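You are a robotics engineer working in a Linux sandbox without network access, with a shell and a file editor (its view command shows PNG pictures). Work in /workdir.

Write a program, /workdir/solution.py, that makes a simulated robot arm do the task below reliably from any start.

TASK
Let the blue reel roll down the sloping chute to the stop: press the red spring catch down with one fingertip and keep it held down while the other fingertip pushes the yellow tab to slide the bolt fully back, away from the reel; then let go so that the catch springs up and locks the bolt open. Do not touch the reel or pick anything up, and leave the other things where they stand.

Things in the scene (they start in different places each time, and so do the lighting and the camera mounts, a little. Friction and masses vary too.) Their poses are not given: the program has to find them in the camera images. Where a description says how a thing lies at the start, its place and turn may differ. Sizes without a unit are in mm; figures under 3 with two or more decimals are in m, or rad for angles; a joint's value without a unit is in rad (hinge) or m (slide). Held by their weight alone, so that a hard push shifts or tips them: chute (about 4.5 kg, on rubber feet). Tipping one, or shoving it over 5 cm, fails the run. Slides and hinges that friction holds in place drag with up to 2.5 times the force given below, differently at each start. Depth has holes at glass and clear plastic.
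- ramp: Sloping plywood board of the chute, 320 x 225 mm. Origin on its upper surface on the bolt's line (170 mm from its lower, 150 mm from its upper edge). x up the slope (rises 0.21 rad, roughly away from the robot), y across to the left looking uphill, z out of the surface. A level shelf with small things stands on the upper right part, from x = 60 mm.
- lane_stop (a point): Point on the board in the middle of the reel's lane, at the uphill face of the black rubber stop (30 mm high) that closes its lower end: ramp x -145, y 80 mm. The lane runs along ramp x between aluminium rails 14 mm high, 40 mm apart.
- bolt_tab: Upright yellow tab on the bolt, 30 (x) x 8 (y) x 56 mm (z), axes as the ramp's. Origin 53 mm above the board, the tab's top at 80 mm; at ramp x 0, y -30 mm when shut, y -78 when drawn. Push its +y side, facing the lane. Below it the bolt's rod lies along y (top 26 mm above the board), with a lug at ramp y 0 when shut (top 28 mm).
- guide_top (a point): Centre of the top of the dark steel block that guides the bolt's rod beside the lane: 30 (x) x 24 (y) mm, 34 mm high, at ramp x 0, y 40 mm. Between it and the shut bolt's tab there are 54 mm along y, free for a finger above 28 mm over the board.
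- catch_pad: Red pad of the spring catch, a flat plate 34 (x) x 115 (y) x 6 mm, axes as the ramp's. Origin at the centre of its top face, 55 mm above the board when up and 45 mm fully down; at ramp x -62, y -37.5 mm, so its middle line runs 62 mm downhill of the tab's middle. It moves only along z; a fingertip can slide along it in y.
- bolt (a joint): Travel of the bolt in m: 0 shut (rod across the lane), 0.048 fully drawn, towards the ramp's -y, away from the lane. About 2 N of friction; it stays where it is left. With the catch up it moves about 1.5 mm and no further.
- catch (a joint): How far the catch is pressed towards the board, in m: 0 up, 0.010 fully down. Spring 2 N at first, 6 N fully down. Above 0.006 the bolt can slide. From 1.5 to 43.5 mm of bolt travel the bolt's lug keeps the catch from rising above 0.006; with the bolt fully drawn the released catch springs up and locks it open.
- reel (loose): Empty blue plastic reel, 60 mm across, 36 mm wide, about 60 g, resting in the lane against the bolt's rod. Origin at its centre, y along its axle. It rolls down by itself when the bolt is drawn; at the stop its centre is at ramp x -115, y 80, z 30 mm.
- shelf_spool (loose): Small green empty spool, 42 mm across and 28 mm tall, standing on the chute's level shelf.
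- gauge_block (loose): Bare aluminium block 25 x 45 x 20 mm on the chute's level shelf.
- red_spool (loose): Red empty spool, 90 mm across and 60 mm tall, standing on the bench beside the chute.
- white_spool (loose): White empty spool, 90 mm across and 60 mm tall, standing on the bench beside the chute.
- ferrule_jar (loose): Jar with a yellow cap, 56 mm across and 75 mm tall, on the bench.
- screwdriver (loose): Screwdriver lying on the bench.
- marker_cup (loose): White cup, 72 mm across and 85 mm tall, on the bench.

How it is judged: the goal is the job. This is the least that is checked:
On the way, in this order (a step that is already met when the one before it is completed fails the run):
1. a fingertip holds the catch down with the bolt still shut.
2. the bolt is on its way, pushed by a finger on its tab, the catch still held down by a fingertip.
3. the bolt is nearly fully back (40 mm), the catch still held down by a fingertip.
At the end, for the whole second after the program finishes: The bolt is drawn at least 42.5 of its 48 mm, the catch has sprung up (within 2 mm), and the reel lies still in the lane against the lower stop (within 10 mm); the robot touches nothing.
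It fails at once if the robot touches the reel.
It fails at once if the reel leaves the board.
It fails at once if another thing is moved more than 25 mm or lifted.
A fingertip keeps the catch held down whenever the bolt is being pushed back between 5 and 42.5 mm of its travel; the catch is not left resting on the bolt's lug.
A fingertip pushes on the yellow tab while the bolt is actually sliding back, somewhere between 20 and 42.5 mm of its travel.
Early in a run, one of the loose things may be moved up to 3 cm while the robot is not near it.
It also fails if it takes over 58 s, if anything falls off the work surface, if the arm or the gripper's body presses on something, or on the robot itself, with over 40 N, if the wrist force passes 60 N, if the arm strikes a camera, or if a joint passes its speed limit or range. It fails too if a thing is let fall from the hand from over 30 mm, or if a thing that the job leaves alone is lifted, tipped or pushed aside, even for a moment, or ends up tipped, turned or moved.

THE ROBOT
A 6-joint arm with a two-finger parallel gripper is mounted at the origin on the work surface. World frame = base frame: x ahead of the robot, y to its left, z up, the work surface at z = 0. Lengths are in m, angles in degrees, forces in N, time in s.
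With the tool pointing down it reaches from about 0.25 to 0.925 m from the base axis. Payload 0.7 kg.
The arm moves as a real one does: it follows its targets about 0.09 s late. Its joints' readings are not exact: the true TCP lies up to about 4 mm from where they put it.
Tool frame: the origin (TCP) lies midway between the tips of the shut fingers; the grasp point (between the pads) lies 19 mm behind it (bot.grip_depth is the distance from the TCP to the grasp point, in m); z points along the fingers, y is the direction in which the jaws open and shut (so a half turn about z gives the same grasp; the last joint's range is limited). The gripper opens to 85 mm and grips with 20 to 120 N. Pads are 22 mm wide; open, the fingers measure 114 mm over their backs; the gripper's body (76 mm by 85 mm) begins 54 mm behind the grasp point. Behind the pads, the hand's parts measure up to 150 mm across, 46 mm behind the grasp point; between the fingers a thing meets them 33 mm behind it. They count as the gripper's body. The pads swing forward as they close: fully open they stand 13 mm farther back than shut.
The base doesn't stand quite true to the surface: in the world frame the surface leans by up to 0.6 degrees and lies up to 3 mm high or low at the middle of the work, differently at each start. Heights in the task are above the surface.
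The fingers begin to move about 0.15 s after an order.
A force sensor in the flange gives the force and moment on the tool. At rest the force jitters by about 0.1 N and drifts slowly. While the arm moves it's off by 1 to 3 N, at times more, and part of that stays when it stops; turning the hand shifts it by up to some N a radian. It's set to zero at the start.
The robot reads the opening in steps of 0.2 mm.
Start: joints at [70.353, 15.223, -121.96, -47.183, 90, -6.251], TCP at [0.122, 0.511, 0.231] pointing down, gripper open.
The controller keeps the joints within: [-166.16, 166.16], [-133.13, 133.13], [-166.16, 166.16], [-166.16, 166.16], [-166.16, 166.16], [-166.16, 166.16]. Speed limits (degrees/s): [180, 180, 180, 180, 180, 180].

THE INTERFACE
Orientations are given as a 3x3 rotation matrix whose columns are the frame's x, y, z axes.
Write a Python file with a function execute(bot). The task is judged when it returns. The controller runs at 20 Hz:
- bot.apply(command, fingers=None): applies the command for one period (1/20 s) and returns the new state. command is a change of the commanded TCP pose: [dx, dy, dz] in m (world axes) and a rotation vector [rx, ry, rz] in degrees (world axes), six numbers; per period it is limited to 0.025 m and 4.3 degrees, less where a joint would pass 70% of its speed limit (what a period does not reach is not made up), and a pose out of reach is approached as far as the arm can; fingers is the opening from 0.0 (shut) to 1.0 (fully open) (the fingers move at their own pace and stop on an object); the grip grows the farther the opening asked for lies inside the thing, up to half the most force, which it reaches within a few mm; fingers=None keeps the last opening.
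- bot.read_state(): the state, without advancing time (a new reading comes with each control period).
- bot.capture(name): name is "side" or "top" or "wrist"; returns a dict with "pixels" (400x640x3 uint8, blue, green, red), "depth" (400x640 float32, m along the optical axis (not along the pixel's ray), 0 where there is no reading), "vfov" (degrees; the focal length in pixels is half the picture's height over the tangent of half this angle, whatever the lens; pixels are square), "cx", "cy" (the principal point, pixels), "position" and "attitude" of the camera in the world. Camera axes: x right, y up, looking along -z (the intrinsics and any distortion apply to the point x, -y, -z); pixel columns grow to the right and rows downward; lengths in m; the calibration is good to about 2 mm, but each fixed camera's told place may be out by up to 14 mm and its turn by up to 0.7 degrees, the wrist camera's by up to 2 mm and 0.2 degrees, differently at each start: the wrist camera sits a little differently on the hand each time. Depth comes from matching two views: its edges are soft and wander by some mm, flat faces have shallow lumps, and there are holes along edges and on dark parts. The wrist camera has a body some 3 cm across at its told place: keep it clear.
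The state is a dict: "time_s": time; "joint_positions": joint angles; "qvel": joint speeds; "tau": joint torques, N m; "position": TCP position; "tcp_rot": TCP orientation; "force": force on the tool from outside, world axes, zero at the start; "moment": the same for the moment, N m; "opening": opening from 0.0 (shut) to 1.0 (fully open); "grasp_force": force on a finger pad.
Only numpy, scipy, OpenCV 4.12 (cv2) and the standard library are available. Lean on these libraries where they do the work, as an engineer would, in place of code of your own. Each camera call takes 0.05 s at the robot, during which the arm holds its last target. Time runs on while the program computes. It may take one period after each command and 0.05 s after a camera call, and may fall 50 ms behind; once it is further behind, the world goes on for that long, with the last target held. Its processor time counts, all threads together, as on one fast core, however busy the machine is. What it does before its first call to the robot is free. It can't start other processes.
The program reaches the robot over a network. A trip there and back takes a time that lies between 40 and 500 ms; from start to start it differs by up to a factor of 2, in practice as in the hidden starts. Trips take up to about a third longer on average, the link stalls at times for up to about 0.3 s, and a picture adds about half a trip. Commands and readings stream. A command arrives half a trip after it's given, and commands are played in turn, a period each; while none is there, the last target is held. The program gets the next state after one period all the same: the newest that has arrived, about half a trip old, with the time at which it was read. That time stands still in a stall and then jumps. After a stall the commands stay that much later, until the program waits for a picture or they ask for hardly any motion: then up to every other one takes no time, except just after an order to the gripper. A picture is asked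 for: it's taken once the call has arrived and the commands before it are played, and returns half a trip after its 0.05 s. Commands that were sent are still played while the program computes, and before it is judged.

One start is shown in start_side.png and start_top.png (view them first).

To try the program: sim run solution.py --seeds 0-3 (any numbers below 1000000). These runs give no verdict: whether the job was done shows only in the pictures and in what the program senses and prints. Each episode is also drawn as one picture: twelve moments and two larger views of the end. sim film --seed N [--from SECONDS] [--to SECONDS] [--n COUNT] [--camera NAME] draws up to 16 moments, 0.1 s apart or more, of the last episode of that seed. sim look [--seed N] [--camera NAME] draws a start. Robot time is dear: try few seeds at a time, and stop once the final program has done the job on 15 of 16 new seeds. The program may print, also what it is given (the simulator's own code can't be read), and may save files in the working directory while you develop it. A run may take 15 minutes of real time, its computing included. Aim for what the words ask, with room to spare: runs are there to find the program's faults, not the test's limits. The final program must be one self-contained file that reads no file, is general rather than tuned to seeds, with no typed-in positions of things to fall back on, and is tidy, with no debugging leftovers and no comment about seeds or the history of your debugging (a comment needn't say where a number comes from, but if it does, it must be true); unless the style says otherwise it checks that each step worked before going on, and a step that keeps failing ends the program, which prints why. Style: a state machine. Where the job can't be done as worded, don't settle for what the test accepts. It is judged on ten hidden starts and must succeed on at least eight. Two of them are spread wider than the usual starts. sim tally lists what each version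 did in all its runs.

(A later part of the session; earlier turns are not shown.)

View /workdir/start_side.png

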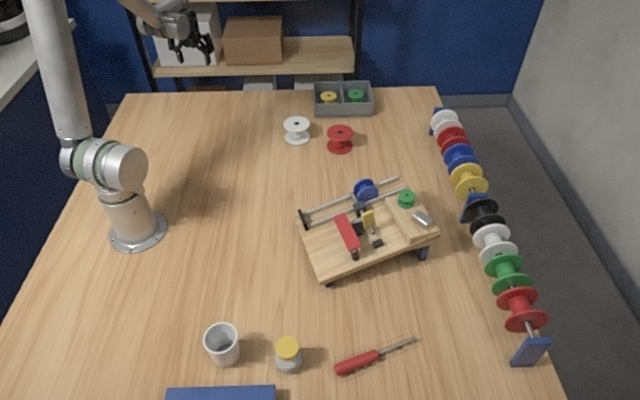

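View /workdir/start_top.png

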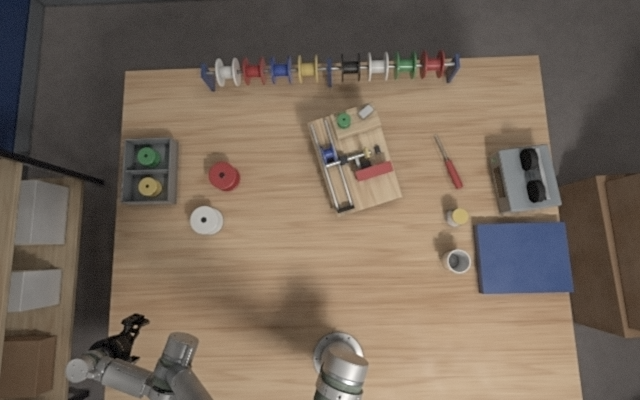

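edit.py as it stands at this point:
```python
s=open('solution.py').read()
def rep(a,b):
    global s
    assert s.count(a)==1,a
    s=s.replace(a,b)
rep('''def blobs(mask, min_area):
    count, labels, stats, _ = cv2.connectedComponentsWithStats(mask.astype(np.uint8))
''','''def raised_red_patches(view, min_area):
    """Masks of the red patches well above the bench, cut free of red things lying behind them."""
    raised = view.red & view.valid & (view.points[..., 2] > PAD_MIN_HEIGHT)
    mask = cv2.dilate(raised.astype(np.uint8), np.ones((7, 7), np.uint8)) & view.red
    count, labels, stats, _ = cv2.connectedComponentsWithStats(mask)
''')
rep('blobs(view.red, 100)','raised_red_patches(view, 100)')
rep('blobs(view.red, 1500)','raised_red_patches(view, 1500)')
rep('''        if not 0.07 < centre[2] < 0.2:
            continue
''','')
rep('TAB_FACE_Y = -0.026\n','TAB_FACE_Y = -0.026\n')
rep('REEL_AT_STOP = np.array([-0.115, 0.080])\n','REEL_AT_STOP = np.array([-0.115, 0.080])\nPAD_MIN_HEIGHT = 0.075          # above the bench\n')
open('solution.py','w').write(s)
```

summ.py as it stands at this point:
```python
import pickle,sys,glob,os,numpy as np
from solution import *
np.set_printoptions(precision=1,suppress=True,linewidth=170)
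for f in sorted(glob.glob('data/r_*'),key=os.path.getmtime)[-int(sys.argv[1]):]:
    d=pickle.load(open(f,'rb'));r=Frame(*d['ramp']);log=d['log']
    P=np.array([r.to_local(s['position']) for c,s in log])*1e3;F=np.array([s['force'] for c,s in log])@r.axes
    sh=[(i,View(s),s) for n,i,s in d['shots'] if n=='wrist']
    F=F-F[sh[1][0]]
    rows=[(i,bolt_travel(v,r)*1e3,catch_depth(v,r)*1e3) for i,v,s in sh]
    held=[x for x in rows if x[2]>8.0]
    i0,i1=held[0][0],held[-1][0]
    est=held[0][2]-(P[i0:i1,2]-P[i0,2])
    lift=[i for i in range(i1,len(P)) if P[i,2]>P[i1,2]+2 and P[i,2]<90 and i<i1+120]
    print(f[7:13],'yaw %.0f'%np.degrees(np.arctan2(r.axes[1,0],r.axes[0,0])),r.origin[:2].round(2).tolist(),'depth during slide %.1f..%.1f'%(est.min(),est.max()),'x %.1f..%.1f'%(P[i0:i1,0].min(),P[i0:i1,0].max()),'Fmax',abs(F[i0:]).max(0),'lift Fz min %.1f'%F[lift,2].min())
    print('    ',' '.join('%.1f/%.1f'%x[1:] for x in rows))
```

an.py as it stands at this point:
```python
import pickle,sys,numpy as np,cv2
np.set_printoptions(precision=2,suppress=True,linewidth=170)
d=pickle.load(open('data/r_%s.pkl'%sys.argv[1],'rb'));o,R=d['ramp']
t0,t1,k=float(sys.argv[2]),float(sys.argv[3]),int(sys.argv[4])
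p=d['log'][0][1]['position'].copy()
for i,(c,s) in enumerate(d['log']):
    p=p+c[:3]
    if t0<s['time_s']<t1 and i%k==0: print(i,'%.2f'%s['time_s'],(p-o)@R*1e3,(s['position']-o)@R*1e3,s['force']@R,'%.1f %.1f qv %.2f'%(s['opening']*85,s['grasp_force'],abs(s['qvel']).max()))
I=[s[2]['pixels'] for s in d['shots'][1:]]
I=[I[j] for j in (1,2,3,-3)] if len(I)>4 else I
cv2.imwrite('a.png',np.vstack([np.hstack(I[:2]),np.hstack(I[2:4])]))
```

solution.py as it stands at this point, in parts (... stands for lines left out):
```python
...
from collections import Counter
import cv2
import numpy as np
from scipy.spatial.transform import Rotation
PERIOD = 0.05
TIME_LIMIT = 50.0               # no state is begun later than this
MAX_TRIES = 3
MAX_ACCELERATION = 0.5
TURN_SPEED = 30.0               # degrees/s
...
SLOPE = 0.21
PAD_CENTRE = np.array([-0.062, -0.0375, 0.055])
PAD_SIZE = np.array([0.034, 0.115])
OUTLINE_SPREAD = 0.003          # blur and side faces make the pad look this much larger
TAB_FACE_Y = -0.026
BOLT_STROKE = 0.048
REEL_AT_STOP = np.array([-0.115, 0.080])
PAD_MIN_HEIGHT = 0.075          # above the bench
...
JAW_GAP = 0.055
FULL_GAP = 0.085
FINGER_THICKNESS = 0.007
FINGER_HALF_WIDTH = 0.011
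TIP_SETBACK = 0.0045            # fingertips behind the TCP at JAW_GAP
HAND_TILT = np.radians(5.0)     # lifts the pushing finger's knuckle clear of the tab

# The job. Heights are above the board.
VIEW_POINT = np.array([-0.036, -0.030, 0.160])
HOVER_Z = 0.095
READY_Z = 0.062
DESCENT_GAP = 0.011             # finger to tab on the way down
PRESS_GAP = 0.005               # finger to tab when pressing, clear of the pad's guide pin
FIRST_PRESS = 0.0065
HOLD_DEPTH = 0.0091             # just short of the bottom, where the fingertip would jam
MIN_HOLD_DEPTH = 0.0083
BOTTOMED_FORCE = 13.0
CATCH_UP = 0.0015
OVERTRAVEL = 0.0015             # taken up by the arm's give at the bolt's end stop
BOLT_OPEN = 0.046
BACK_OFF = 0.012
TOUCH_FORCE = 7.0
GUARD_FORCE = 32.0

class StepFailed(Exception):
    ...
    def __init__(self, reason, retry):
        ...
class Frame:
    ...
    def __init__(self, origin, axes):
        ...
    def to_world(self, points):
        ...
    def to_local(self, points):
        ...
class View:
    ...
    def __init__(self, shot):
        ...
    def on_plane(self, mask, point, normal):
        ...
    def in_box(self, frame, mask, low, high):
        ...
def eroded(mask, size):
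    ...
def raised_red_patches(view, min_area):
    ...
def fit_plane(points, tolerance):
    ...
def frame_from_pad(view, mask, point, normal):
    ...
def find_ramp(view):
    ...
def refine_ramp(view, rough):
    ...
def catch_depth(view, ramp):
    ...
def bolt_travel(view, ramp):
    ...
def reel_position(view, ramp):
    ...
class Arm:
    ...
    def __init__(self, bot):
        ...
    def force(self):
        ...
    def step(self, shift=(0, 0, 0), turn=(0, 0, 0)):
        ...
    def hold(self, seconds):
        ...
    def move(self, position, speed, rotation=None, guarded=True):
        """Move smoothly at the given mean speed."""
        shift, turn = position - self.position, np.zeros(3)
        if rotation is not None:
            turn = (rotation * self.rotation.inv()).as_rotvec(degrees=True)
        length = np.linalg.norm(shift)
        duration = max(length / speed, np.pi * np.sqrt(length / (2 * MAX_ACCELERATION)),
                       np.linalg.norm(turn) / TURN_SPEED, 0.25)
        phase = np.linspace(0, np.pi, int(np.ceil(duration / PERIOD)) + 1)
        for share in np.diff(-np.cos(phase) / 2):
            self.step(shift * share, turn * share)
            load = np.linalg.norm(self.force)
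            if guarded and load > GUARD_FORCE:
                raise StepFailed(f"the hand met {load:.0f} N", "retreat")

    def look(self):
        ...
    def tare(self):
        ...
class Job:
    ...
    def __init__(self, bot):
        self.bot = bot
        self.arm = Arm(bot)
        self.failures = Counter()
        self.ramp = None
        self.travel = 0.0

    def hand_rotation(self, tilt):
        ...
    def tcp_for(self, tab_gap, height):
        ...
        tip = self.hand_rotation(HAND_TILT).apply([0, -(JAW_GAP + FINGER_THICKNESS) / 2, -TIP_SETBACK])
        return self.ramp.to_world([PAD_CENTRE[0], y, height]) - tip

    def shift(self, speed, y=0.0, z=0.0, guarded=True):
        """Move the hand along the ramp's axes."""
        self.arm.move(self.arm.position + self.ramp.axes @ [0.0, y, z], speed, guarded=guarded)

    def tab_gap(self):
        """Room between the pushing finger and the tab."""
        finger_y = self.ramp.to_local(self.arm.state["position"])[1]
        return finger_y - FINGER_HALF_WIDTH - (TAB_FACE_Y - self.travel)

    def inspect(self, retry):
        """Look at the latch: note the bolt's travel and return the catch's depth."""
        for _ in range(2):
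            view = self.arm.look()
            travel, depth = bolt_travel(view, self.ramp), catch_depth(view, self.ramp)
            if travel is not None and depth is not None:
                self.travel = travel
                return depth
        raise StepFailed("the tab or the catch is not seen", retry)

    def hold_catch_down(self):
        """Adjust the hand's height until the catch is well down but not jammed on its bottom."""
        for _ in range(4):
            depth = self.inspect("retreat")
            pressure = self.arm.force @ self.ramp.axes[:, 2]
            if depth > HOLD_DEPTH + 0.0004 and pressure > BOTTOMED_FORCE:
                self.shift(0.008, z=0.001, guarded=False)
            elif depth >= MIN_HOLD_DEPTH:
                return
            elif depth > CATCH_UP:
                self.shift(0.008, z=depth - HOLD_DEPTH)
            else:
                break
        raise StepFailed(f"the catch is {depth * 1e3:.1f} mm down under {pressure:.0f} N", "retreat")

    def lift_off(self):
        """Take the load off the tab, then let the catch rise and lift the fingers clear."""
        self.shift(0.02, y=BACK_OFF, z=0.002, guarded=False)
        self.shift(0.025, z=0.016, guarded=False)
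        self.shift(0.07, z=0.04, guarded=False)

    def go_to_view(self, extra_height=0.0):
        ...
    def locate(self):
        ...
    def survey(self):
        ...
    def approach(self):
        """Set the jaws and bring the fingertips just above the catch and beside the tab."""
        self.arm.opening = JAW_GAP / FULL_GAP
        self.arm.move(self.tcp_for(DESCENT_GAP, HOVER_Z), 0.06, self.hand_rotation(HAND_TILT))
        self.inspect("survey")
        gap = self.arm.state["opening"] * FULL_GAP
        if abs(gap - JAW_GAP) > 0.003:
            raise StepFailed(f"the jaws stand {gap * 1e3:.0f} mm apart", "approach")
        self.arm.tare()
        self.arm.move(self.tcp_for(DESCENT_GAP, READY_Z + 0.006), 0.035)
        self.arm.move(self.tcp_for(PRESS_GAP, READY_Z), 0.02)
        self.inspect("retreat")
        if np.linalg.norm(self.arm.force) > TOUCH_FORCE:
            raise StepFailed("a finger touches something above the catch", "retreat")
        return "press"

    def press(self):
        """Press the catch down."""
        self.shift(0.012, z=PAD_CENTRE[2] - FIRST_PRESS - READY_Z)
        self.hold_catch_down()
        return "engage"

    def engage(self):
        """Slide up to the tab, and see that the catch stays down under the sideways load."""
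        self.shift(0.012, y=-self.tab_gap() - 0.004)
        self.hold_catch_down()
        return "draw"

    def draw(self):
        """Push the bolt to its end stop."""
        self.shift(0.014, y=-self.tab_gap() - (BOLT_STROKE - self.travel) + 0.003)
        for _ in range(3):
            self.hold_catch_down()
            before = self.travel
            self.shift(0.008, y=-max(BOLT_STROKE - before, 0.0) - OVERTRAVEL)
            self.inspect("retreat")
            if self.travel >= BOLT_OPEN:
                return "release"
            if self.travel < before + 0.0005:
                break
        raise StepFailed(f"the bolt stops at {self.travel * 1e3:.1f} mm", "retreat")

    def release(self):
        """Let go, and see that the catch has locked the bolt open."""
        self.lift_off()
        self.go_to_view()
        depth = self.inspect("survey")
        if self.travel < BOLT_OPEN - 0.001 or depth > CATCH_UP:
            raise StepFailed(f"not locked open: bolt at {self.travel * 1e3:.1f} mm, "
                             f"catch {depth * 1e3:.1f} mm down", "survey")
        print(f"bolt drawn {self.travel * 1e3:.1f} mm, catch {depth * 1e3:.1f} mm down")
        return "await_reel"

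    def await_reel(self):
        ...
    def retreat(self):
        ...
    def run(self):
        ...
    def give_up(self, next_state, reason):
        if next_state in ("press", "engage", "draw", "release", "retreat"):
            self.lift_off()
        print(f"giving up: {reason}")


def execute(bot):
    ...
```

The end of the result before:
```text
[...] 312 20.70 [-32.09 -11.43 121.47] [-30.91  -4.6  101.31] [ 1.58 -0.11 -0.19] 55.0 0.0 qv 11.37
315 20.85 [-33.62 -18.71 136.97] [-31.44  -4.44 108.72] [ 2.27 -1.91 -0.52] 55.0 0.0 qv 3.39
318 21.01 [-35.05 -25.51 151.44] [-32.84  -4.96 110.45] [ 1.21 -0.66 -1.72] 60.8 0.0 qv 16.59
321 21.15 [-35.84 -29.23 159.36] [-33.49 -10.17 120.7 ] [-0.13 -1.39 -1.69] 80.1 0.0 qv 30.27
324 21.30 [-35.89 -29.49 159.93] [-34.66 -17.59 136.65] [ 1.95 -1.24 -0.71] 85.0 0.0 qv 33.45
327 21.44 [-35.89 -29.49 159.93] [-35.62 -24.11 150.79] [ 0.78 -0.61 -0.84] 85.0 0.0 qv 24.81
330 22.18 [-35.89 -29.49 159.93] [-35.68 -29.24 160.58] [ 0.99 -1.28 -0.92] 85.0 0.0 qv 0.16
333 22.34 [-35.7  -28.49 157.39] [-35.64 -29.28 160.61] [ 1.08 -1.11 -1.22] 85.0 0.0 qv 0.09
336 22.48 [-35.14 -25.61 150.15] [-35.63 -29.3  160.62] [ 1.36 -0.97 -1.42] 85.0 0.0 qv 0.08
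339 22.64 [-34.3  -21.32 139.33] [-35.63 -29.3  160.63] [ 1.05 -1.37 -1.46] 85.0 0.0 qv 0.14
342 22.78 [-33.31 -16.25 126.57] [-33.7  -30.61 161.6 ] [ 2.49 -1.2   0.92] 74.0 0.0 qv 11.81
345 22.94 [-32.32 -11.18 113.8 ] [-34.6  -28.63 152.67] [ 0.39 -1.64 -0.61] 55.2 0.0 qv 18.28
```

```bash
cd /workdir; cat > edit.py <<'E'
s=open('solution.py').read()
def rep(a,b):
    global s
    assert s.count(a)==1,a
    s=s.replace(a,b)
def between(a,b,new):
    global s
    i=s.index(a);j=s.index(b,i);s=s[:i]+new+s[j:]
between('DESCENT_GAP =','CATCH_UP =','''START_GAP = 0.019               # finger to tab on the way down
HOLD_GAP = 0.003                # finger to tab, at least, until the catch is down
FIRST_PRESS = 0.005
HOLD_DEPTH = 0.0088             # short of the bottom, where the sliding fingertip would jam
MIN_HOLD_DEPTH = 0.008
DEPTH_GAIN = 0.8                # 1/s, low enough for the network's delay
SINK_RATES = (-0.003, 0.0012)   # m/s
BOTTOMED_FORCE = 11.0
RELIEF = 0.0003                 # m of depth given up per N above BOTTOMED_FORCE
''')
rep('''            load = np.linalg.norm(self.force)
            if guarded and load > GUARD_FORCE:
                raise StepFailed(f"the hand met {load:.0f} N", "retreat")
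''','''            if guarded:
                self.guard()

    def guard(self):
        load = np.linalg.norm(self.force)
        if load > GUARD_FORCE:
            raise StepFailed(f"the hand met {load:.0f} N", "retreat")
''')
rep('''        self.travel = 0.0

''','''        self.travel = 0.0       # of the bolt, when last seen
        self.touch_z = None     # TCP height at which the fingertip just touches the raised catch

''')
between('    def tab_gap(self)','    def inspect','''    def hand(self):
        """The measured TCP position in the ramp's frame."""
        return self.ramp.to_local(self.arm.state["position"])

    def tab_gap(self):
        """Room between the pushing finger and the tab."""
        return self.hand()[1] - FINGER_HALF_WIDTH - (TAB_FACE_Y - self.travel)

    def slide(self, distance, speed):
        """Slide away from the lane, steering the height to keep the catch at HOLD_DEPTH.

        Under sideways load the arm gives, and the hand sinks or rises by a few mm.
        """
        steps = max(int(np.ceil(distance / speed / PERIOD)), 1)
        for _ in range(steps):
            depth = self.touch_z - self.hand()[2]
            excess = max(self.arm.force @ self.ramp.axes[:, 2] - BOTTOMED_FORCE, 0.0)
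            sink_rate = np.clip(DEPTH_GAIN * (HOLD_DEPTH - depth - RELIEF * excess), *SINK_RATES)
            self.arm.step(self.ramp.axes @ [0.0, -distance / steps, -sink_rate * PERIOD])
            self.arm.guard()

''')
between('    def hold_catch_down','    def lift_off','''    def press_to(self, wanted, least):
        """Check that the catch is at least `least` down, pressing on towards `wanted` if not."""
        for _ in range(4):
            depth = self.inspect("retreat")
            if depth >= least:
                self.touch_z = self.hand()[2] + depth
                return
            self.shift(0.008, z=-min(wanted - depth, 0.003))
        raise StepFailed(f"the catch goes down only {depth * 1e3:.1f} mm", "retreat")

''')
rep('self.tcp_for(DESCENT_GAP, HOVER_Z)','self.tcp_for(START_GAP, HOVER_Z)')
rep('''        self.arm.move(self.tcp_for(DESCENT_GAP, READY_Z + 0.006), 0.035)
        self.arm.move(self.tcp_for(PRESS_GAP, READY_Z), 0.02)
''','''        self.arm.move(self.tcp_for(START_GAP, READY_Z), 0.035)
''')
between('    def press(self)','    def release','''    def press(self):
        """Press the catch half down, leaving room for the hand to sink once it slides."""
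        self.shift(0.012, z=PAD_CENTRE[2] - FIRST_PRESS - READY_Z)
        self.press_to(FIRST_PRESS, 0.003)
        return "run_up"

    def run_up(self):
        """Slide towards the tab, stopping short of it with the catch held down."""
        self.slide(START_GAP - HOLD_GAP, 0.004)
        self.press_to(HOLD_DEPTH, MIN_HOLD_DEPTH)
        return "draw"

    def draw(self):
        """Push the bolt to its end stop."""
        self.slide(self.tab_gap() + BOLT_STROKE - self.travel - 0.003, 0.009)
        for _ in range(3):
            self.press_to(HOLD_DEPTH, MIN_HOLD_DEPTH)
            before = self.travel
            self.slide(max(BOLT_STROKE - before, 0.0) + OVERTRAVEL, 0.006)
            self.inspect("retreat")
            if self.travel >= BOLT_OPEN:
                return "release"
            if self.travel < before + 0.0005:
                break
        raise StepFailed(f"the bolt stops at {self.travel * 1e3:.1f} mm", "retreat")

''')
rep('("press", "engage", "draw"','("press", "run_up", "draw"')
open('solution.py','w').write(s)
E
python3 edit.py; sed -i 's/x\[2\]>8.0/x[2]>7.95/' summ.py; cat solution.py wrap.py > dev.py; for s in 301 5 204; do sim run dev.py --seeds $s | grep -v 'printed:\|drawn,'; done; python3 summ.py 3; python3 an.py 0.3217 11 28 5
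```

```text
seed 301: ran (32.62 s)
  peaks (forces smoothed over 0.04 s; joint_speed as a share of its limit): {'wrist_N': 19.59, 'joint_speed': 0.29}
    bolt drawn 47.4 mm, catch -0.3 mm down
    reel at rest 2.0 mm from its place at the stop
    done
    tag 0.3217
1 run
seed 5: ran (31.09 s)
  peaks (forces smoothed over 0.04 s; joint_speed as a share of its limit): {'wrist_N': 13.02, 'joint_speed': 0.22}
    bolt drawn 48.3 mm, catch -0.1 mm down
    reel at rest 2.4 mm from its place at the stop
    done
    tag 0.3163
1 run
seed 204: ran (29.82 s)
  peaks (forces smoothed over 0.04 s; joint_speed as a share of its limit): {'wrist_N': 20.02, 'joint_speed': 0.22}
    bolt drawn 49.3 mm, catch -0.4 mm down
    reel at rest 1.2 mm from its place at the stop
    done
    tag 0.3111
1 run
0.3217 yaw 17 [0.64, -0.12] depth during slide 8.7..8.9 x -30.4..-29.9 Fmax [ 4.1 15.3 12.9] lift Fz min -0.9
     -0.3/-0.3 0.0/-0.2 -0.1/-0.3 -0.3/7.2 -0.3/8.7 46.7/8.6 47.6/8.8 47.4/-0.3 47.7/-0.3 47.5/-0.3
0.3163 yaw -9 [0.6, 0.14] depth during slide 8.3..8.8 x -30.9..-29.7 Fmax [ 6.4 12.4  9.7] lift Fz min -0.9
     0.8/-0.0 0.8/-0.1 0.8/-0.1 0.5/6.6 0.7/8.7 43.5/8.8 48.7/8.8 48.3/-0.1 48.6/-0.0 48.5/0.1
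0.3111 yaw -11 [0.61, 0.13] depth during slide 9.1..9.8 x -32.3..-30.6 Fmax [ 5.7 16.8 12.4] lift Fz min -2.0
     0.9/-0.4 0.6/-0.4 0.9/-0.4 1.0/7.9 1.0/9.7 47.8/8.9 48.7/9.0 49.3/-0.4 49.1/-0.4 49.4/-0.4
180 11.18 [-30.72   3.99  49.98] [-30.28   3.96  58.63] [ 1.6  -1.71 -0.27] 55.0 0.0 qv 2.53
185 11.43 [-30.72   3.99  48.22] [-30.28   4.2   53.68] [ 0.96 -0.32  1.76] 55.0 1.1 qv 2.70
190 11.68 [-30.72   3.99  48.22] [-30.29   4.18  49.94] [ 1.99 -0.44  2.97] 55.0 1.8 qv 1.44
195 12.50 [-30.72   3.59  48.1 ] [-30.3    4.18  48.84] [ 1.4  -0.05  3.95] 55.0 2.0 qv 0.04
200 12.76 [-30.72   2.59  47.8 ] [-30.3    4.17  48.84] [ 1.28 -0.2   4.17] 55.0 2.0 qv 0.15
205 13.00 [-30.72   1.59  47.51] [-30.29   4.12  48.38] [0.76 0.53 4.  ] 55.0 2.1 qv 0.40
210 13.25 [-30.72   0.59  47.33] [-30.13   3.95  47.9 ] [-0.45  2.53  4.47] 55.0 2.2 qv 0.61
215 13.49 [-30.72  -0.41  47.23] [-29.64   3.51  47.63] [-1.18  2.21  4.38] 55.0 2.2 qv 0.39
220 13.75 [-30.72  -1.41  47.18] [-29.29   3.11  47.41] [-0.51  2.85  4.9 ] 55.0 2.3 qv 0.49
225 14.00 [-30.72  -2.41  47.12] [-29.07   1.03  47.88] [2.39 3.2  4.3 ] 55.0 2.2 qv 1.03
230 14.26 [-30.72  -3.41  46.98] [-29.75  -1.29  47.97] [3.45 3.35 4.16] 55.0 2.2 qv 1.15
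235 14.50 [-30.72  -4.41  46.85] [-30.23  -2.44  47.7 ] [3.88 3.08 3.88] 55.0 2.2 qv 1.04
240 14.76 [-30.72  -5.41  46.8 ] [-30.52  -3.39  47.35] [3.14 3.96 4.79] 55.0 2.3 qv 0.39
245 15.01 [-30.72  -6.41  46.8 ] [-30.66  -4.37  47.15] [1.97 3.43 3.98] 55.0 2.3 qv 0.74
250 15.25 [-30.72  -7.41  46.82] [-30.67  -5.37  47.12] [2.66 4.56 4.07] 55.0 2.3 qv 0.67
255 15.50 [-30.72  -8.41  46.85] [-30.6   -6.4   47.17] [2.04 3.71 4.33] 55.0 2.3 qv 0.74
260 15.75 [-30.72  -9.41  46.86] [-30.51  -7.41  47.26] [2.   3.51 4.1 ] 55.0 2.3 qv 0.68
265 16.01 [-30.72 -10.41  46.86] [-30.43  -8.44  47.32] [2.   4.41 4.1 ] 55.0 2.3 qv 0.75
270 16.26 [-30.72 -11.41  46.84] [-30.4   -9.44  47.35] [1.82 4.45 4.04] 55.0 2.3 qv 1.11
275 16.50 [-30.72 -12.01  46.83] [-30.39 -10.41  47.35] [1.61 4.11 3.85] 55.0 2.3 qv 0.82
280 16.75 [-30.72 -12.01  46.83] [-30.4  -11.41  47.33] [2.12 3.95 3.54] 55.0 2.3 qv 0.53
285 17.59 [-30.72 -13.8   46.82] [-30.41 -11.71  47.28] [2.14 4.71 3.54] 55.0 2.3 qv 0.13
290 17.83 [-30.72 -16.04  46.81] [-30.42 -11.71  47.28] [2.54 4.91 3.77] 55.0 2.3 qv 1.21
295 18.09 [-30.72 -18.27  46.79] [-30.35 -13.44  47.31] [1.1  7.4  6.96] 55.0 4.2 qv 0.99
300 18.33 [-30.72 -20.51  46.78] [-30.34 -15.59  47.31] [-0.02  7.16  6.55] 55.0 4.2 qv 0.86
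305 18.59 [-30.72 -22.75  46.76] [-30.32 -17.9   47.3 ] [1.27 7.1  6.65] 55.0 4.2 qv 0.77
310 18.84 [-30.72 -24.98  46.75] [-30.3  -20.15  47.3 ] [0.8  8.41 7.16] 55.0 4.1 qv 0.85
315 19.08 [-30.72 -27.22  46.73] [-30.29 -22.31  47.3 ] [2.14 7.45 6.17] 55.0 4.2 qv 0.82
320 19.34 [-30.72 -29.45  46.72] [-30.27 -24.63  47.3 ] [1.3  7.9  6.19] 55.0 4.2 qv 0.94
325 19.59 [-30.72 -31.69  46.7 ] [-30.25 -26.87  47.29] [1.23 8.02 6.01] 55.0 4.1 qv 0.80
330 19.84 [-30.72 -33.93  46.69] [-30.23 -29.11  47.29] [0.91 7.37 6.34] 55.0 4.2 qv 0.93
335 20.09 [-30.72 -36.16  46.68] [-30.22 -31.35  47.29] [1.28 7.45 5.76] 55.0 4.1 qv 0.92
340 20.33 [-30.72 -38.4   46.66] [-30.2  -33.52  47.29] [0.55 7.93 6.17] 55.0 4.1 qv 0.97
345 20.58 [-30.72 -40.63  46.65] [-30.18 -35.75  47.29] [0.4  7.67 6.9 ] 55.0 4.1 qv 0.94
350 20.83 [-30.72 -42.87  46.64] [-30.17 -37.99  47.29] [1.4  6.56 6.24] 55.0 4.2 qv 0.99
355 21.08 [-30.72 -45.1   46.63] [-30.15 -40.23  47.28] [0.62 7.41 6.26] 55.0 4.1 qv 0.87
360 21.33 [-30.72 -47.34  46.62] [-30.13 -42.47  47.28] [1.41 7.39 6.19] 55.0 4.1 qv 1.73
365 21.59 [-30.72 -49.58  46.61] [-30.12 -44.78  47.28] [1.27 7.7  5.89] 55.0 4.1 qv 1.59
370 21.84 [-30.72 -51.81  46.6 ] [-30.1  -47.02  47.28] [0.57 6.6  6.66] 55.0 4.2 qv 0.98
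375 22.09 [-30.72 -54.05  46.59] [-30.09 -49.26  47.28] [1.61 7.14 6.16] 55.0 4.2 qv 0.98
380 22.34 [-30.72 -56.28  46.58] [-30.07 -51.5   47.27] [2.07 7.44 6.47] 55.0 4.2 qv 1.06
385 22.59 [-30.72 -58.52  46.57] [-30.05 -53.74  47.27] [1.99 8.04 5.92] 55.0 4.1 qv 0.88
390 22.84 [-30.72 -60.31  46.56] [-30.04 -55.98  47.27] [2.16 7.58 6.89] 55.0 4.1 qv 0.85
395 23.09 [-30.72 -60.31  46.56] [-30.03 -58.21  47.27] [1.94 8.6  6.03] 55.0 4.1 qv 0.78
400 23.92 [-30.72 -61.14  46.55] [-30.01 -59.44  47.26] [1.74 7.49 6.52] 55.0 4.1 qv 0.10
405 24.18 [-30.72 -62.53  46.51] [-30.01 -59.44  47.26] [2.04 7.67 6.71] 55.0 4.1 qv 0.18
410 24.43 [-30.72 -63.09  46.5 ] [-29.99 -60.5   47.24] [1.03 8.56 7.41] 55.0 4.8 qv 0.87
415 25.26 [-30.72 -63.09  46.5 ] [-29.91 -60.71  47.12] [-1.54 14.45 11.39] 55.0 7.5 qv 0.18
420 25.50 [-30.72 -59.22  47.15] [-29.91 -60.71  47.12] [-1.53 13.96 11.96] 55.0 7.5 qv 0.16
425 25.75 [-30.72 -52.6   48.25] [-29.91 -60.71  47.12] [-1.97 14.23 11.89] 55.0 7.5 qv 0.10
430 25.98 [-30.72 -51.09  49.42] [-30.05 -60.56  47.19] [4.07 8.64 7.31] 55.0 7.1 qv 2.79
435 26.25 [-30.72 -51.09  57.47] [-31.19 -59.38  47.73] [ 3.99 -4.03  3.36] 55.0 2.2 qv 1.12
440 26.50 [-30.72 -51.09  64.27] [-32.06 -54.74  48.06] [ 1.19 -5.17  3.28] 55.0 2.1 qv 1.73
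445 26.75 [-30.72 -51.09  73.14] [-30.95 -51.35  54.5 ] [ 0.74 -2.32  0.07] 55.0 0.8 qv 5.51
450 27.00 [-30.72 -51.09  95.86] [-30.09 -49.83  63.21] [ 1.76 -0.95 -1.39] 55.0 0.0 qv 3.08
455 27.25 [-30.77 -50.89 105.03] [-29.81 -49.16  67.82] [ 1.36 -1.13 -1.68] 55.0 0.0 qv 7.06
460 27.51 [-32.35 -44.58 121.63] [-29.4  -48.78  90.42] [ 1.84 -1.27 -1.49] 55.0 0.0 qv 12.69
465 27.75 [-34.83 -34.69 147.67] [-30.8  -49.87 104.93] [ 2.02 -1.47 -0.89] 55.0 0.0 qv 2.97
```

```bash
cd /workdir; cat > edit.py <<'E'
s=open('solution.py').read()
def rep(a,b):
    global s
    assert s.count(a)==1,a
    s=s.replace(a,b)
rep('FIRST_PRESS = 0.005','FIRST_PRESS = 0.004')
rep('self.press_to(FIRST_PRESS, 0.003)','self.press_to(FIRST_PRESS, CATCH_UP)')
rep('''the hand sinks or rises by a few mm.
        """
''','''the hand sinks or rises by a few mm.
        Returns the catch's least depth on the way.
        """
        least = np.inf
''')
rep('''            excess = max(''','''            least = min(least, depth)
            excess = max(''')
rep('''            self.arm.guard()

''','''            self.arm.guard()
        return least

''')
rep('''        self.slide(self.tab_gap() + BOLT_STROKE - self.travel - 0.003, 0.009)
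''','''        least = self.slide(self.tab_gap() + BOLT_STROKE - self.travel - 0.003, 0.009)
        print(f"catch held at least {least * 1e3:.1f} mm down during the stroke")
''')
rep('Press the catch half down','Press the catch part way down')
open('solution.py','w').write(s)
E
python3 edit.py; sim run solution.py --seeds 400-407 | grep -v 'printed:'
```

```text
seed 400: ran (32.03 s, 0.06 s of it while the program computed)
  peaks (forces smoothed over 0.04 s; joint_speed as a share of its limit): {'wrist_N': 16.04, 'joint_speed': 0.22}
    catch held at least 8.3 mm down during the stroke
    bolt drawn 48.3 mm, catch 0.1 mm down
    reel at rest 1.6 mm from its place at the stop
    done
seed 401: ran (30.8 s)
  peaks (forces smoothed over 0.04 s; joint_speed as a share of its limit): {'wrist_N': 15.84, 'joint_speed': 0.26}
    catch held at least 8.3 mm down during the stroke
    bolt drawn 47.5 mm, catch 0.1 mm down
    reel at rest 2.2 mm from its place at the stop
    done
seed 402: ran (30.09 s)
  peaks (forces smoothed over 0.04 s; joint_speed as a share of its limit): {'wrist_N': 13.05, 'joint_speed': 0.23}
    catch held at least 9.2 mm down during the stroke
    bolt drawn 49.0 mm, catch 0.0 mm down
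    reel at rest 2.6 mm from its place at the stop
    done
seed 403: ran (30.33 s)
  peaks (forces smoothed over 0.04 s; joint_speed as a share of its limit): {'wrist_N': 12.95, 'joint_speed': 0.28}
    catch held at least 8.4 mm down during the stroke
    bolt drawn 48.1 mm, catch 0.1 mm down
    reel at rest 2.3 mm from its place at the stop
    done
seed 404: ran (30.47 s)
  peaks (forces smoothed over 0.04 s; joint_speed as a share of its limit): {'wrist_N': 16.3, 'joint_speed': 0.26}
    catch held at least 8.5 mm down during the stroke
    bolt drawn 48.3 mm, catch 0.1 mm down
    reel at rest 1.2 mm from its place at the stop
    done
seed 405: ran (29.93 s)
  peaks (forces smoothed over 0.04 s; joint_speed as a share of its limit): {'wrist_N': 19.07, 'joint_speed': 0.27}
    catch held at least 8.5 mm down during the stroke
    bolt drawn 47.2 mm, catch -0.0 mm down
    reel at rest 2.4 mm from its place at the stop
    done
seed 406: ran (33.58 s)
  peaks (forces smoothed over 0.04 s; joint_speed as a share of its limit): {'wrist_N': 14.33, 'joint_speed': 0.29}
    catch held at least 8.7 mm down during the stroke
    bolt drawn 48.9 mm, catch -0.5 mm down
    reel at rest 1.5 mm from its place at the stop
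    done
seed 407: ran (31.6 s)
  peaks (forces smoothed over 0.04 s; joint_speed as a share of its limit): {'wrist_N': 12.75, 'joint_speed': 0.25}
    catch held at least 8.7 mm down during the stroke
    bolt drawn 48.3 mm, catch -0.1 mm down
    reel at rest 2.7 mm from its place at the stop
    done
seed 400 drawn, picture: /workdir/pics/film_51_400.png
seed 401 drawn, picture: /workdir/pics/film_51_401.png
seed 402 drawn, picture: /workdir/pics/film_51_402.png
seed 403 drawn, picture: /workdir/pics/film_51_403.png
seed 404 drawn, picture: /workdir/pics/film_51_404.png
seed 405 drawn, picture: /workdir/pics/film_51_405.png
seed 406 drawn, picture: /workdir/pics/film_51_406.png
seed 407 drawn, picture: /workdir/pics/film_51_407.png
8 run
```

```bash
cd /workdir; sim run solution.py --seeds 408-415 | grep -v 'printed:'; sim tally; python3 - <<'E'
import cv2,glob,numpy as np
T=[]
for s in range(400,416):
    im=cv2.imread(glob.glob('pics/film_*_%d.png'%s)[-1]); T.append(cv2.resize(im[675:,:600],(400,300),interpolation=cv2.INTER_AREA))
cv2.imwrite('a.png',np.vstack([np.hstack(T[i:i+4]) for i in range(0,16,4)]))
E
sed -n '10,58p;255,430p' solution.py
```

View /workdir/a.png

```text
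seed 408: ran (31.82 s, 0.05 s of it while the program computed)
  peaks (forces smoothed over 0.04 s; joint_speed as a share of its limit): {'wrist_N': 12.32, 'joint_speed': 0.27}
    catch held at least 8.3 mm down during the stroke
    bolt drawn 48.2 mm, catch 0.1 mm down
    reel at rest 2.3 mm from its place at the stop
    done
seed 409: ran (30.32 s)
  peaks (forces smoothed over 0.04 s; joint_speed as a share of its limit): {'wrist_N': 18.16, 'joint_speed': 0.3}
    catch held at least 8.6 mm down during the stroke
    bolt drawn 47.7 mm, catch 0.1 mm down
    reel at rest 2.2 mm from its place at the stop
    done
seed 410: ran (29.27 s, 0.07 s of it while the program computed)
  peaks (forces smoothed over 0.04 s; joint_speed as a share of its limit): {'wrist_N': 13.7, 'joint_speed': 0.22}
    catch held at least 8.7 mm down during the stroke
    bolt drawn 48.8 mm, catch 0.1 mm down
    reel at rest 0.8 mm from its place at the stop
    done
seed 411: ran (30.91 s, 0.05 s of it while the program computed)
  peaks (forces smoothed over 0.04 s; joint_speed as a share of its limit): {'wrist_N': 13.11, 'joint_speed': 0.26}
    catch held at least 8.1 mm down during the stroke
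    bolt drawn 49.5 mm, catch -0.1 mm down
    reel at rest 2.1 mm from its place at the stop
    done
seed 412: ran (30.74 s)
  peaks (forces smoothed over 0.04 s; joint_speed as a share of its limit): {'wrist_N': 13.42, 'joint_speed': 0.25}
    catch held at least 8.7 mm down during the stroke
    bolt drawn 48.0 mm, catch 0.2 mm down
    reel at rest 2.9 mm from its place at the stop
    done
seed 413: ran (29.32 s)
  peaks (forces smoothed over 0.04 s; joint_speed as a share of its limit): {'wrist_N': 14.74, 'joint_speed': 0.25}
    catch held at least 8.5 mm down during the stroke
    bolt drawn 49.0 mm, catch 0.1 mm down
    reel at rest 1.5 mm from its place at the stop
    done
seed 414: ran (30.03 s)
  peaks (forces smoothed over 0.04 s; joint_speed as a share of its limit): {'wrist_N': 11.84, 'joint_speed': 0.22}
    catch held at least 8.7 mm down during the stroke
    bolt drawn 48.3 mm, catch -0.2 mm down
    reel at rest 2.4 mm from its place at the stop
    done
seed 415: ran (32.62 s)
  peaks (forces smoothed over 0.04 s; joint_speed as a share of its limit): {'wrist_N': 13.6, 'joint_speed': 0.24}
    catch held at least 8.8 mm down during the stroke
    bolt drawn 49.5 mm, catch -0.3 mm down
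    reel at rest 0.8 mm from its place at the stop
    done
seed 408 drawn, picture: /workdir/pics/film_59_408.png
seed 409 drawn, picture: /workdir/pics/film_59_409.png
seed 410 drawn, picture: /workdir/pics/film_59_410.png
seed 411 drawn, picture: /workdir/pics/film_59_411.png
seed 412 drawn, picture: /workdir/pics/film_59_412.png
seed 413 drawn, picture: /workdir/pics/film_59_413.png
seed 414 drawn, picture: /workdir/pics/film_59_414.png
seed 415 drawn, picture: /workdir/pics/film_59_415.png
8 run
version 1, probe.py: 2 runs, on seeds 0-1; peak wrist force 0 N, highest fall 0 mm, largest shift of a thing to be left alone 0 mm
version 2, probe.py: 2 runs, on seeds 0-1; peak wrist force 0 N, highest fall 0 mm, largest shift of a thing to be left alone 0 mm
version 3, dev.py: 1 runs, on seeds 0; peak wrist force 21 N, highest fall 1 mm, largest shift of a thing to be left alone 0 mm
version 4, dev.py: 4 runs, on seeds 0-3; peak wrist force 43 N, highest fall 1 mm, largest shift of a thing to be left alone 0 mm
version 5, dev.py: 5 runs, on seeds 2-6; peak wrist force 19 N, highest fall 1 mm, largest shift of a thing to be left alone 0 mm
version 6, solution.py: 8 runs, on seeds 100-107; peak wrist force 20 N, highest fall 1 mm, largest shift of a thing to be left alone 0 mm
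version 7, solution.py: 8 runs, on seeds 200-207; peak wrist force 23 N, highest fall 1 mm, largest shift of a thing to be left alone 0 mm
version 8, dev.py: 1 runs, on seeds 201; peak wrist force 10 N, highest fall 1 mm, largest shift of a thing to be left alone 0 mm
version 9, solution.py: 8 runs, on seeds 300-307; peak wrist force 29 N, highest fall 1 mm, largest shift of a thing to be left alone 0 mm
version 10, dev.py: 1 runs, on seeds 301; peak wrist force 29 N, highest fall 0 mm, largest shift of a thing to be left alone 0 mm
version 11, dev.py: 3 runs, on seeds 5,204,301; peak wrist force 20 N, highest fall 1 mm, largest shift of a thing to be left alone 0 mm
version 12, solution.py as it stands: 16 runs, on seeds 400-415; peak wrist force 19 N, highest fall 1 mm, largest shift of a thing to be left alone 0 mm
import numpy as np
from scipy.spatial.transform import Rotation

PERIOD = 0.05
TIME_LIMIT = 50.0               # no state is begun later than this
MAX_TRIES = 3
MAX_ACCELERATION = 0.5
TURN_SPEED = 30.0               # degrees/s

# The chute, in the ramp's frame.
SLOPE = 0.21
PAD_CENTRE = np.array([-0.062, -0.0375, 0.055])
PAD_SIZE = np.array([0.034, 0.115])
OUTLINE_SPREAD = 0.003          # blur and side faces make the pad look this much larger
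TAB_FACE_Y = -0.026
BOLT_STROKE = 0.048
REEL_AT_STOP = np.array([-0.115, 0.080])
PAD_MIN_HEIGHT = 0.075          # above the bench

# The hand.
JAW_GAP = 0.055
FULL_GAP = 0.085
FINGER_THICKNESS = 0.007
FINGER_HALF_WIDTH = 0.011
TIP_SETBACK = 0.0045            # fingertips behind the TCP at JAW_GAP
HAND_TILT = np.radians(5.0)     # lifts the pushing finger's knuckle clear of the tab

# The job. Heights are above the board.
VIEW_POINT = np.array([-0.036, -0.030, 0.160])
HOVER_Z = 0.095
READY_Z = 0.062
START_GAP = 0.019               # finger to tab on the way down
HOLD_GAP = 0.003                # finger to tab, at least, until the catch is down
FIRST_PRESS = 0.004
HOLD_DEPTH = 0.0088             # short of the bottom, where the sliding fingertip would jam
MIN_HOLD_DEPTH = 0.008
DEPTH_GAIN = 0.8                # 1/s, low enough for the network's delay
SINK_RATES = (-0.003, 0.0012)   # m/s
BOTTOMED_FORCE = 11.0
RELIEF = 0.0003                 # m of depth given up per N above BOTTOMED_FORCE
CATCH_UP = 0.0015
OVERTRAVEL = 0.0015             # taken up by the arm's give at the bolt's end stop
BOLT_OPEN = 0.046
BACK_OFF = 0.012
TOUCH_FORCE = 7.0
GUARD_FORCE = 32.0


class StepFailed(Exception):

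    def guard(self):
        load = np.linalg.norm(self.force)
        if load > GUARD_FORCE:
            raise StepFailed(f"the hand met {load:.0f} N", "retreat")

    def look(self):
        """A wrist picture with the arm at rest; it also brings the delayed readings up to date."""
        for _ in range(3):
            self.hold(0.35)
            shot = self.bot.capture("wrist")
            self.step()
            if np.abs(self.state["qvel"]).max() < 1.0:
                break
        return View(shot)

    def tare(self):
        self.force_zero = np.array(self.state["force"])


# ------------------------------------------------------------- state machine

class Job:
    """Each state does one step, checks it and returns the name of the next state."""

    def __init__(self, bot):
        self.bot = bot
        self.arm = Arm(bot)
        self.failures = Counter()
        self.ramp = None
        self.travel = 0.0       # of the bolt, when last seen
        self.touch_z = None     # TCP height at which the fingertip just touches the raised catch

    def hand_rotation(self, tilt):
        """Fingers into the board, jaws along the slope, wrist camera on the lane's side."""
        square = Rotation.from_matrix([[0, 1, 0], [1, 0, 0], [0, 0, -1]])
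        return Rotation.from_matrix(self.ramp.axes) * Rotation.from_euler("y", -tilt) * square

    def tcp_for(self, tab_gap, height):
        """TCP position with one fingertip over the pad's middle line, the other by the tab."""
        y = TAB_FACE_Y - self.travel + FINGER_HALF_WIDTH + tab_gap
        tip = self.hand_rotation(HAND_TILT).apply([0, -(JAW_GAP + FINGER_THICKNESS) / 2, -TIP_SETBACK])
        return self.ramp.to_world([PAD_CENTRE[0], y, height]) - tip

    def shift(self, speed, y=0.0, z=0.0, guarded=True):
        """Move the hand along the ramp's axes."""
        self.arm.move(self.arm.position + self.ramp.axes @ [0.0, y, z], speed, guarded=guarded)

    def hand(self):
        """The measured TCP position in the ramp's frame."""
        return self.ramp.to_local(self.arm.state["position"])

    def tab_gap(self):
        """Room between the pushing finger and the tab."""
        return self.hand()[1] - FINGER_HALF_WIDTH - (TAB_FACE_Y - self.travel)

    def slide(self, distance, speed):
        """Slide away from the lane, steering the height to keep the catch at HOLD_DEPTH.

        Under sideways load the arm gives, and the hand sinks or rises by a few mm.
        Returns the catch's least depth on the way.
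        """
        least = np.inf
        steps = max(int(np.ceil(distance / speed / PERIOD)), 1)
        for _ in range(steps):
            depth = self.touch_z - self.hand()[2]
            least = min(least, depth)
            excess = max(self.arm.force @ self.ramp.axes[:, 2] - BOTTOMED_FORCE, 0.0)
            sink_rate = np.clip(DEPTH_GAIN * (HOLD_DEPTH - depth - RELIEF * excess), *SINK_RATES)
            self.arm.step(self.ramp.axes @ [0.0, -distance / steps, -sink_rate * PERIOD])
            self.arm.guard()
        return least

    def inspect(self, retry):
        """Look at the latch: note the bolt's travel and return the catch's depth."""
        for _ in range(2):
            view = self.arm.look()
            travel, depth = bolt_travel(view, self.ramp), catch_depth(view, self.ramp)
            if travel is not None and depth is not None:
                self.travel = travel
                return depth
        raise StepFailed("the tab or the catch is not seen", retry)

    def press_to(self, wanted, least):
        """Check that the catch is at least `least` down, pressing on towards `wanted` if not."""
        for _ in range(4):
            depth = self.inspect("retreat")
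            if depth >= least:
                self.touch_z = self.hand()[2] + depth
                return
            self.shift(0.008, z=-min(wanted - depth, 0.003))
        raise StepFailed(f"the catch goes down only {depth * 1e3:.1f} mm", "retreat")

    def lift_off(self):
        """Take the load off the tab, then let the catch rise and lift the fingers clear."""
        self.shift(0.02, y=BACK_OFF, z=0.002, guarded=False)
        self.shift(0.025, z=0.016, guarded=False)
        self.shift(0.07, z=0.04, guarded=False)

    def go_to_view(self, extra_height=0.0):
        self.arm.opening = 1.0
        self.arm.move(self.ramp.to_world(VIEW_POINT + [0, 0, extra_height]), 0.18, self.hand_rotation(0.0))

    def locate(self):
        """Find the chute roughly with a fixed camera."""
        for camera in ("top", "side"):
            self.ramp = find_ramp(View(self.bot.capture(camera)))
            if self.ramp is not None:
                return "survey"
        raise StepFailed("the fixed cameras do not show the chute", "locate")

    def survey(self):
        """Measure the chute with the wrist camera, from higher up after a failure."""
        self.go_to_view(0.025 * self.failures["survey"])
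        view = self.arm.look()
        ramp = refine_ramp(view, self.ramp)
        if ramp is None:
            raise StepFailed("the wrist camera does not show the board and the catch", "survey")
        travel = bolt_travel(view, ramp)
        if travel is None:
            raise StepFailed("the bolt's tab is not seen", "survey")
        self.ramp, self.travel = ramp, travel
        return "approach"

    def approach(self):
        """Set the jaws and bring the fingertips just above the catch and beside the tab."""
        self.arm.opening = JAW_GAP / FULL_GAP
        self.arm.move(self.tcp_for(START_GAP, HOVER_Z), 0.06, self.hand_rotation(HAND_TILT))
        self.inspect("survey")
        gap = self.arm.state["opening"] * FULL_GAP
        if abs(gap - JAW_GAP) > 0.003:
            raise StepFailed(f"the jaws stand {gap * 1e3:.0f} mm apart", "approach")
        self.arm.tare()
        self.arm.move(self.tcp_for(START_GAP, READY_Z), 0.035)
        self.inspect("retreat")
        if np.linalg.norm(self.arm.force) > TOUCH_FORCE:
            raise StepFailed("a finger touches something above the catch", "retreat")
        return "press"

    def press(self):
        """Press the catch part way down, leaving room for the hand to sink once it slides."""
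        self.shift(0.012, z=PAD_CENTRE[2] - FIRST_PRESS - READY_Z)
        self.press_to(FIRST_PRESS, CATCH_UP)
        return "run_up"

    def run_up(self):
        """Slide towards the tab, stopping short of it with the catch held down."""
        self.slide(START_GAP - HOLD_GAP, 0.004)
        self.press_to(HOLD_DEPTH, MIN_HOLD_DEPTH)
        return "draw"

    def draw(self):
        """Push the bolt to its end stop."""
        least = self.slide(self.tab_gap() + BOLT_STROKE - self.travel - 0.003, 0.009)
        print(f"catch held at least {least * 1e3:.1f} mm down during the stroke")
        for _ in range(3):
            self.press_to(HOLD_DEPTH, MIN_HOLD_DEPTH)
            before = self.travel
            self.slide(max(BOLT_STROKE - before, 0.0) + OVERTRAVEL, 0.006)
            self.inspect("retreat")
            if self.travel >= BOLT_OPEN:
                return "release"
            if self.travel < before + 0.0005:
                break
        raise StepFailed(f"the bolt stops at {self.travel * 1e3:.1f} mm", "retreat")

    def release(self):
        """Let go, and see that the catch has locked the bolt open."""
        self.lift_off()
        self.go_to_view()
        depth = self.inspect("survey")
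        if self.travel < BOLT_OPEN - 0.001 or depth > CATCH_UP:
            raise StepFailed(f"not locked open: bolt at {self.travel * 1e3:.1f} mm, "
                             f"catch {depth * 1e3:.1f} mm down", "survey")
        print(f"bolt drawn {self.travel * 1e3:.1f} mm, catch {depth * 1e3:.1f} mm down")
        return "await_reel"
```

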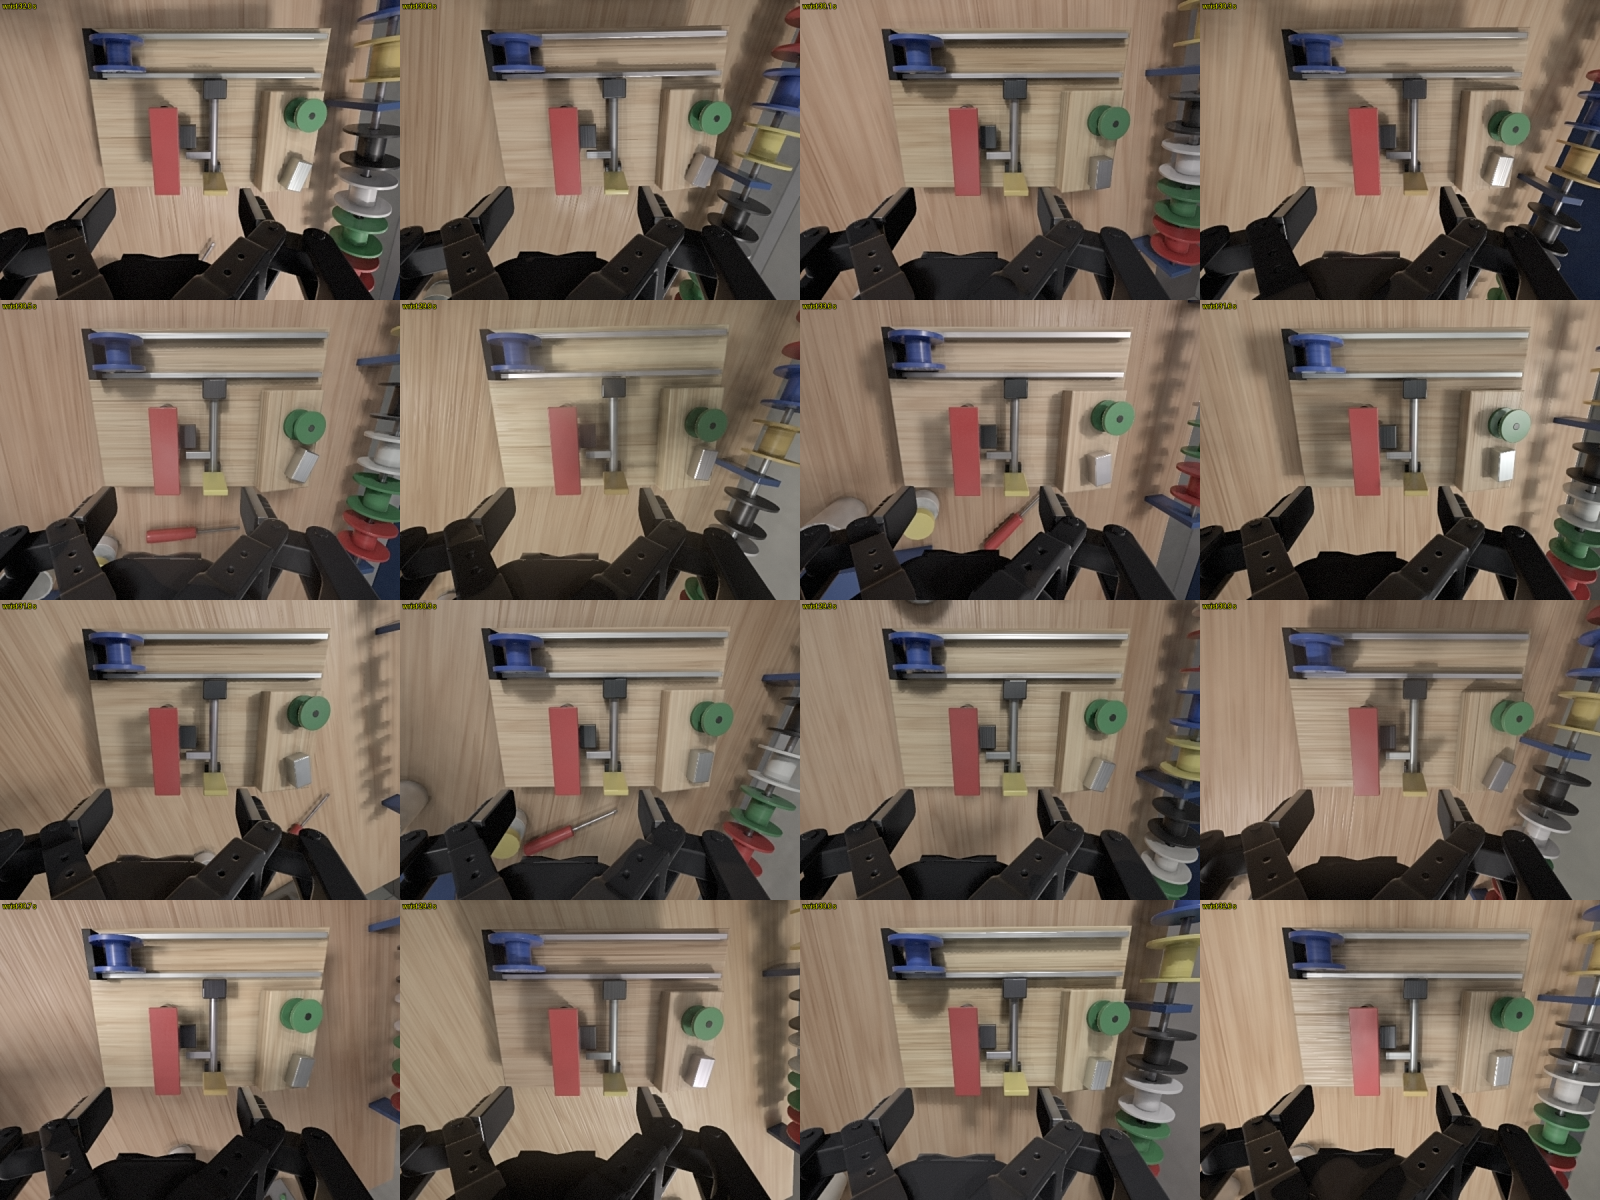

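```bash
cd /workdir; rm -rf data __pycache__ a*.png o.txt off*.py an.py summ.py edit.py dev.py wrap.py probe.py; ls; sim tally | tail -1
```

```text
pics
solution.py
start_side.png
start_top.png
version 12, solution.py as it stands: 16 runs, on seeds 400-415; peak wrist force 19 N, highest fall 1 mm, largest shift of a thing to be left alone 0 mm
```

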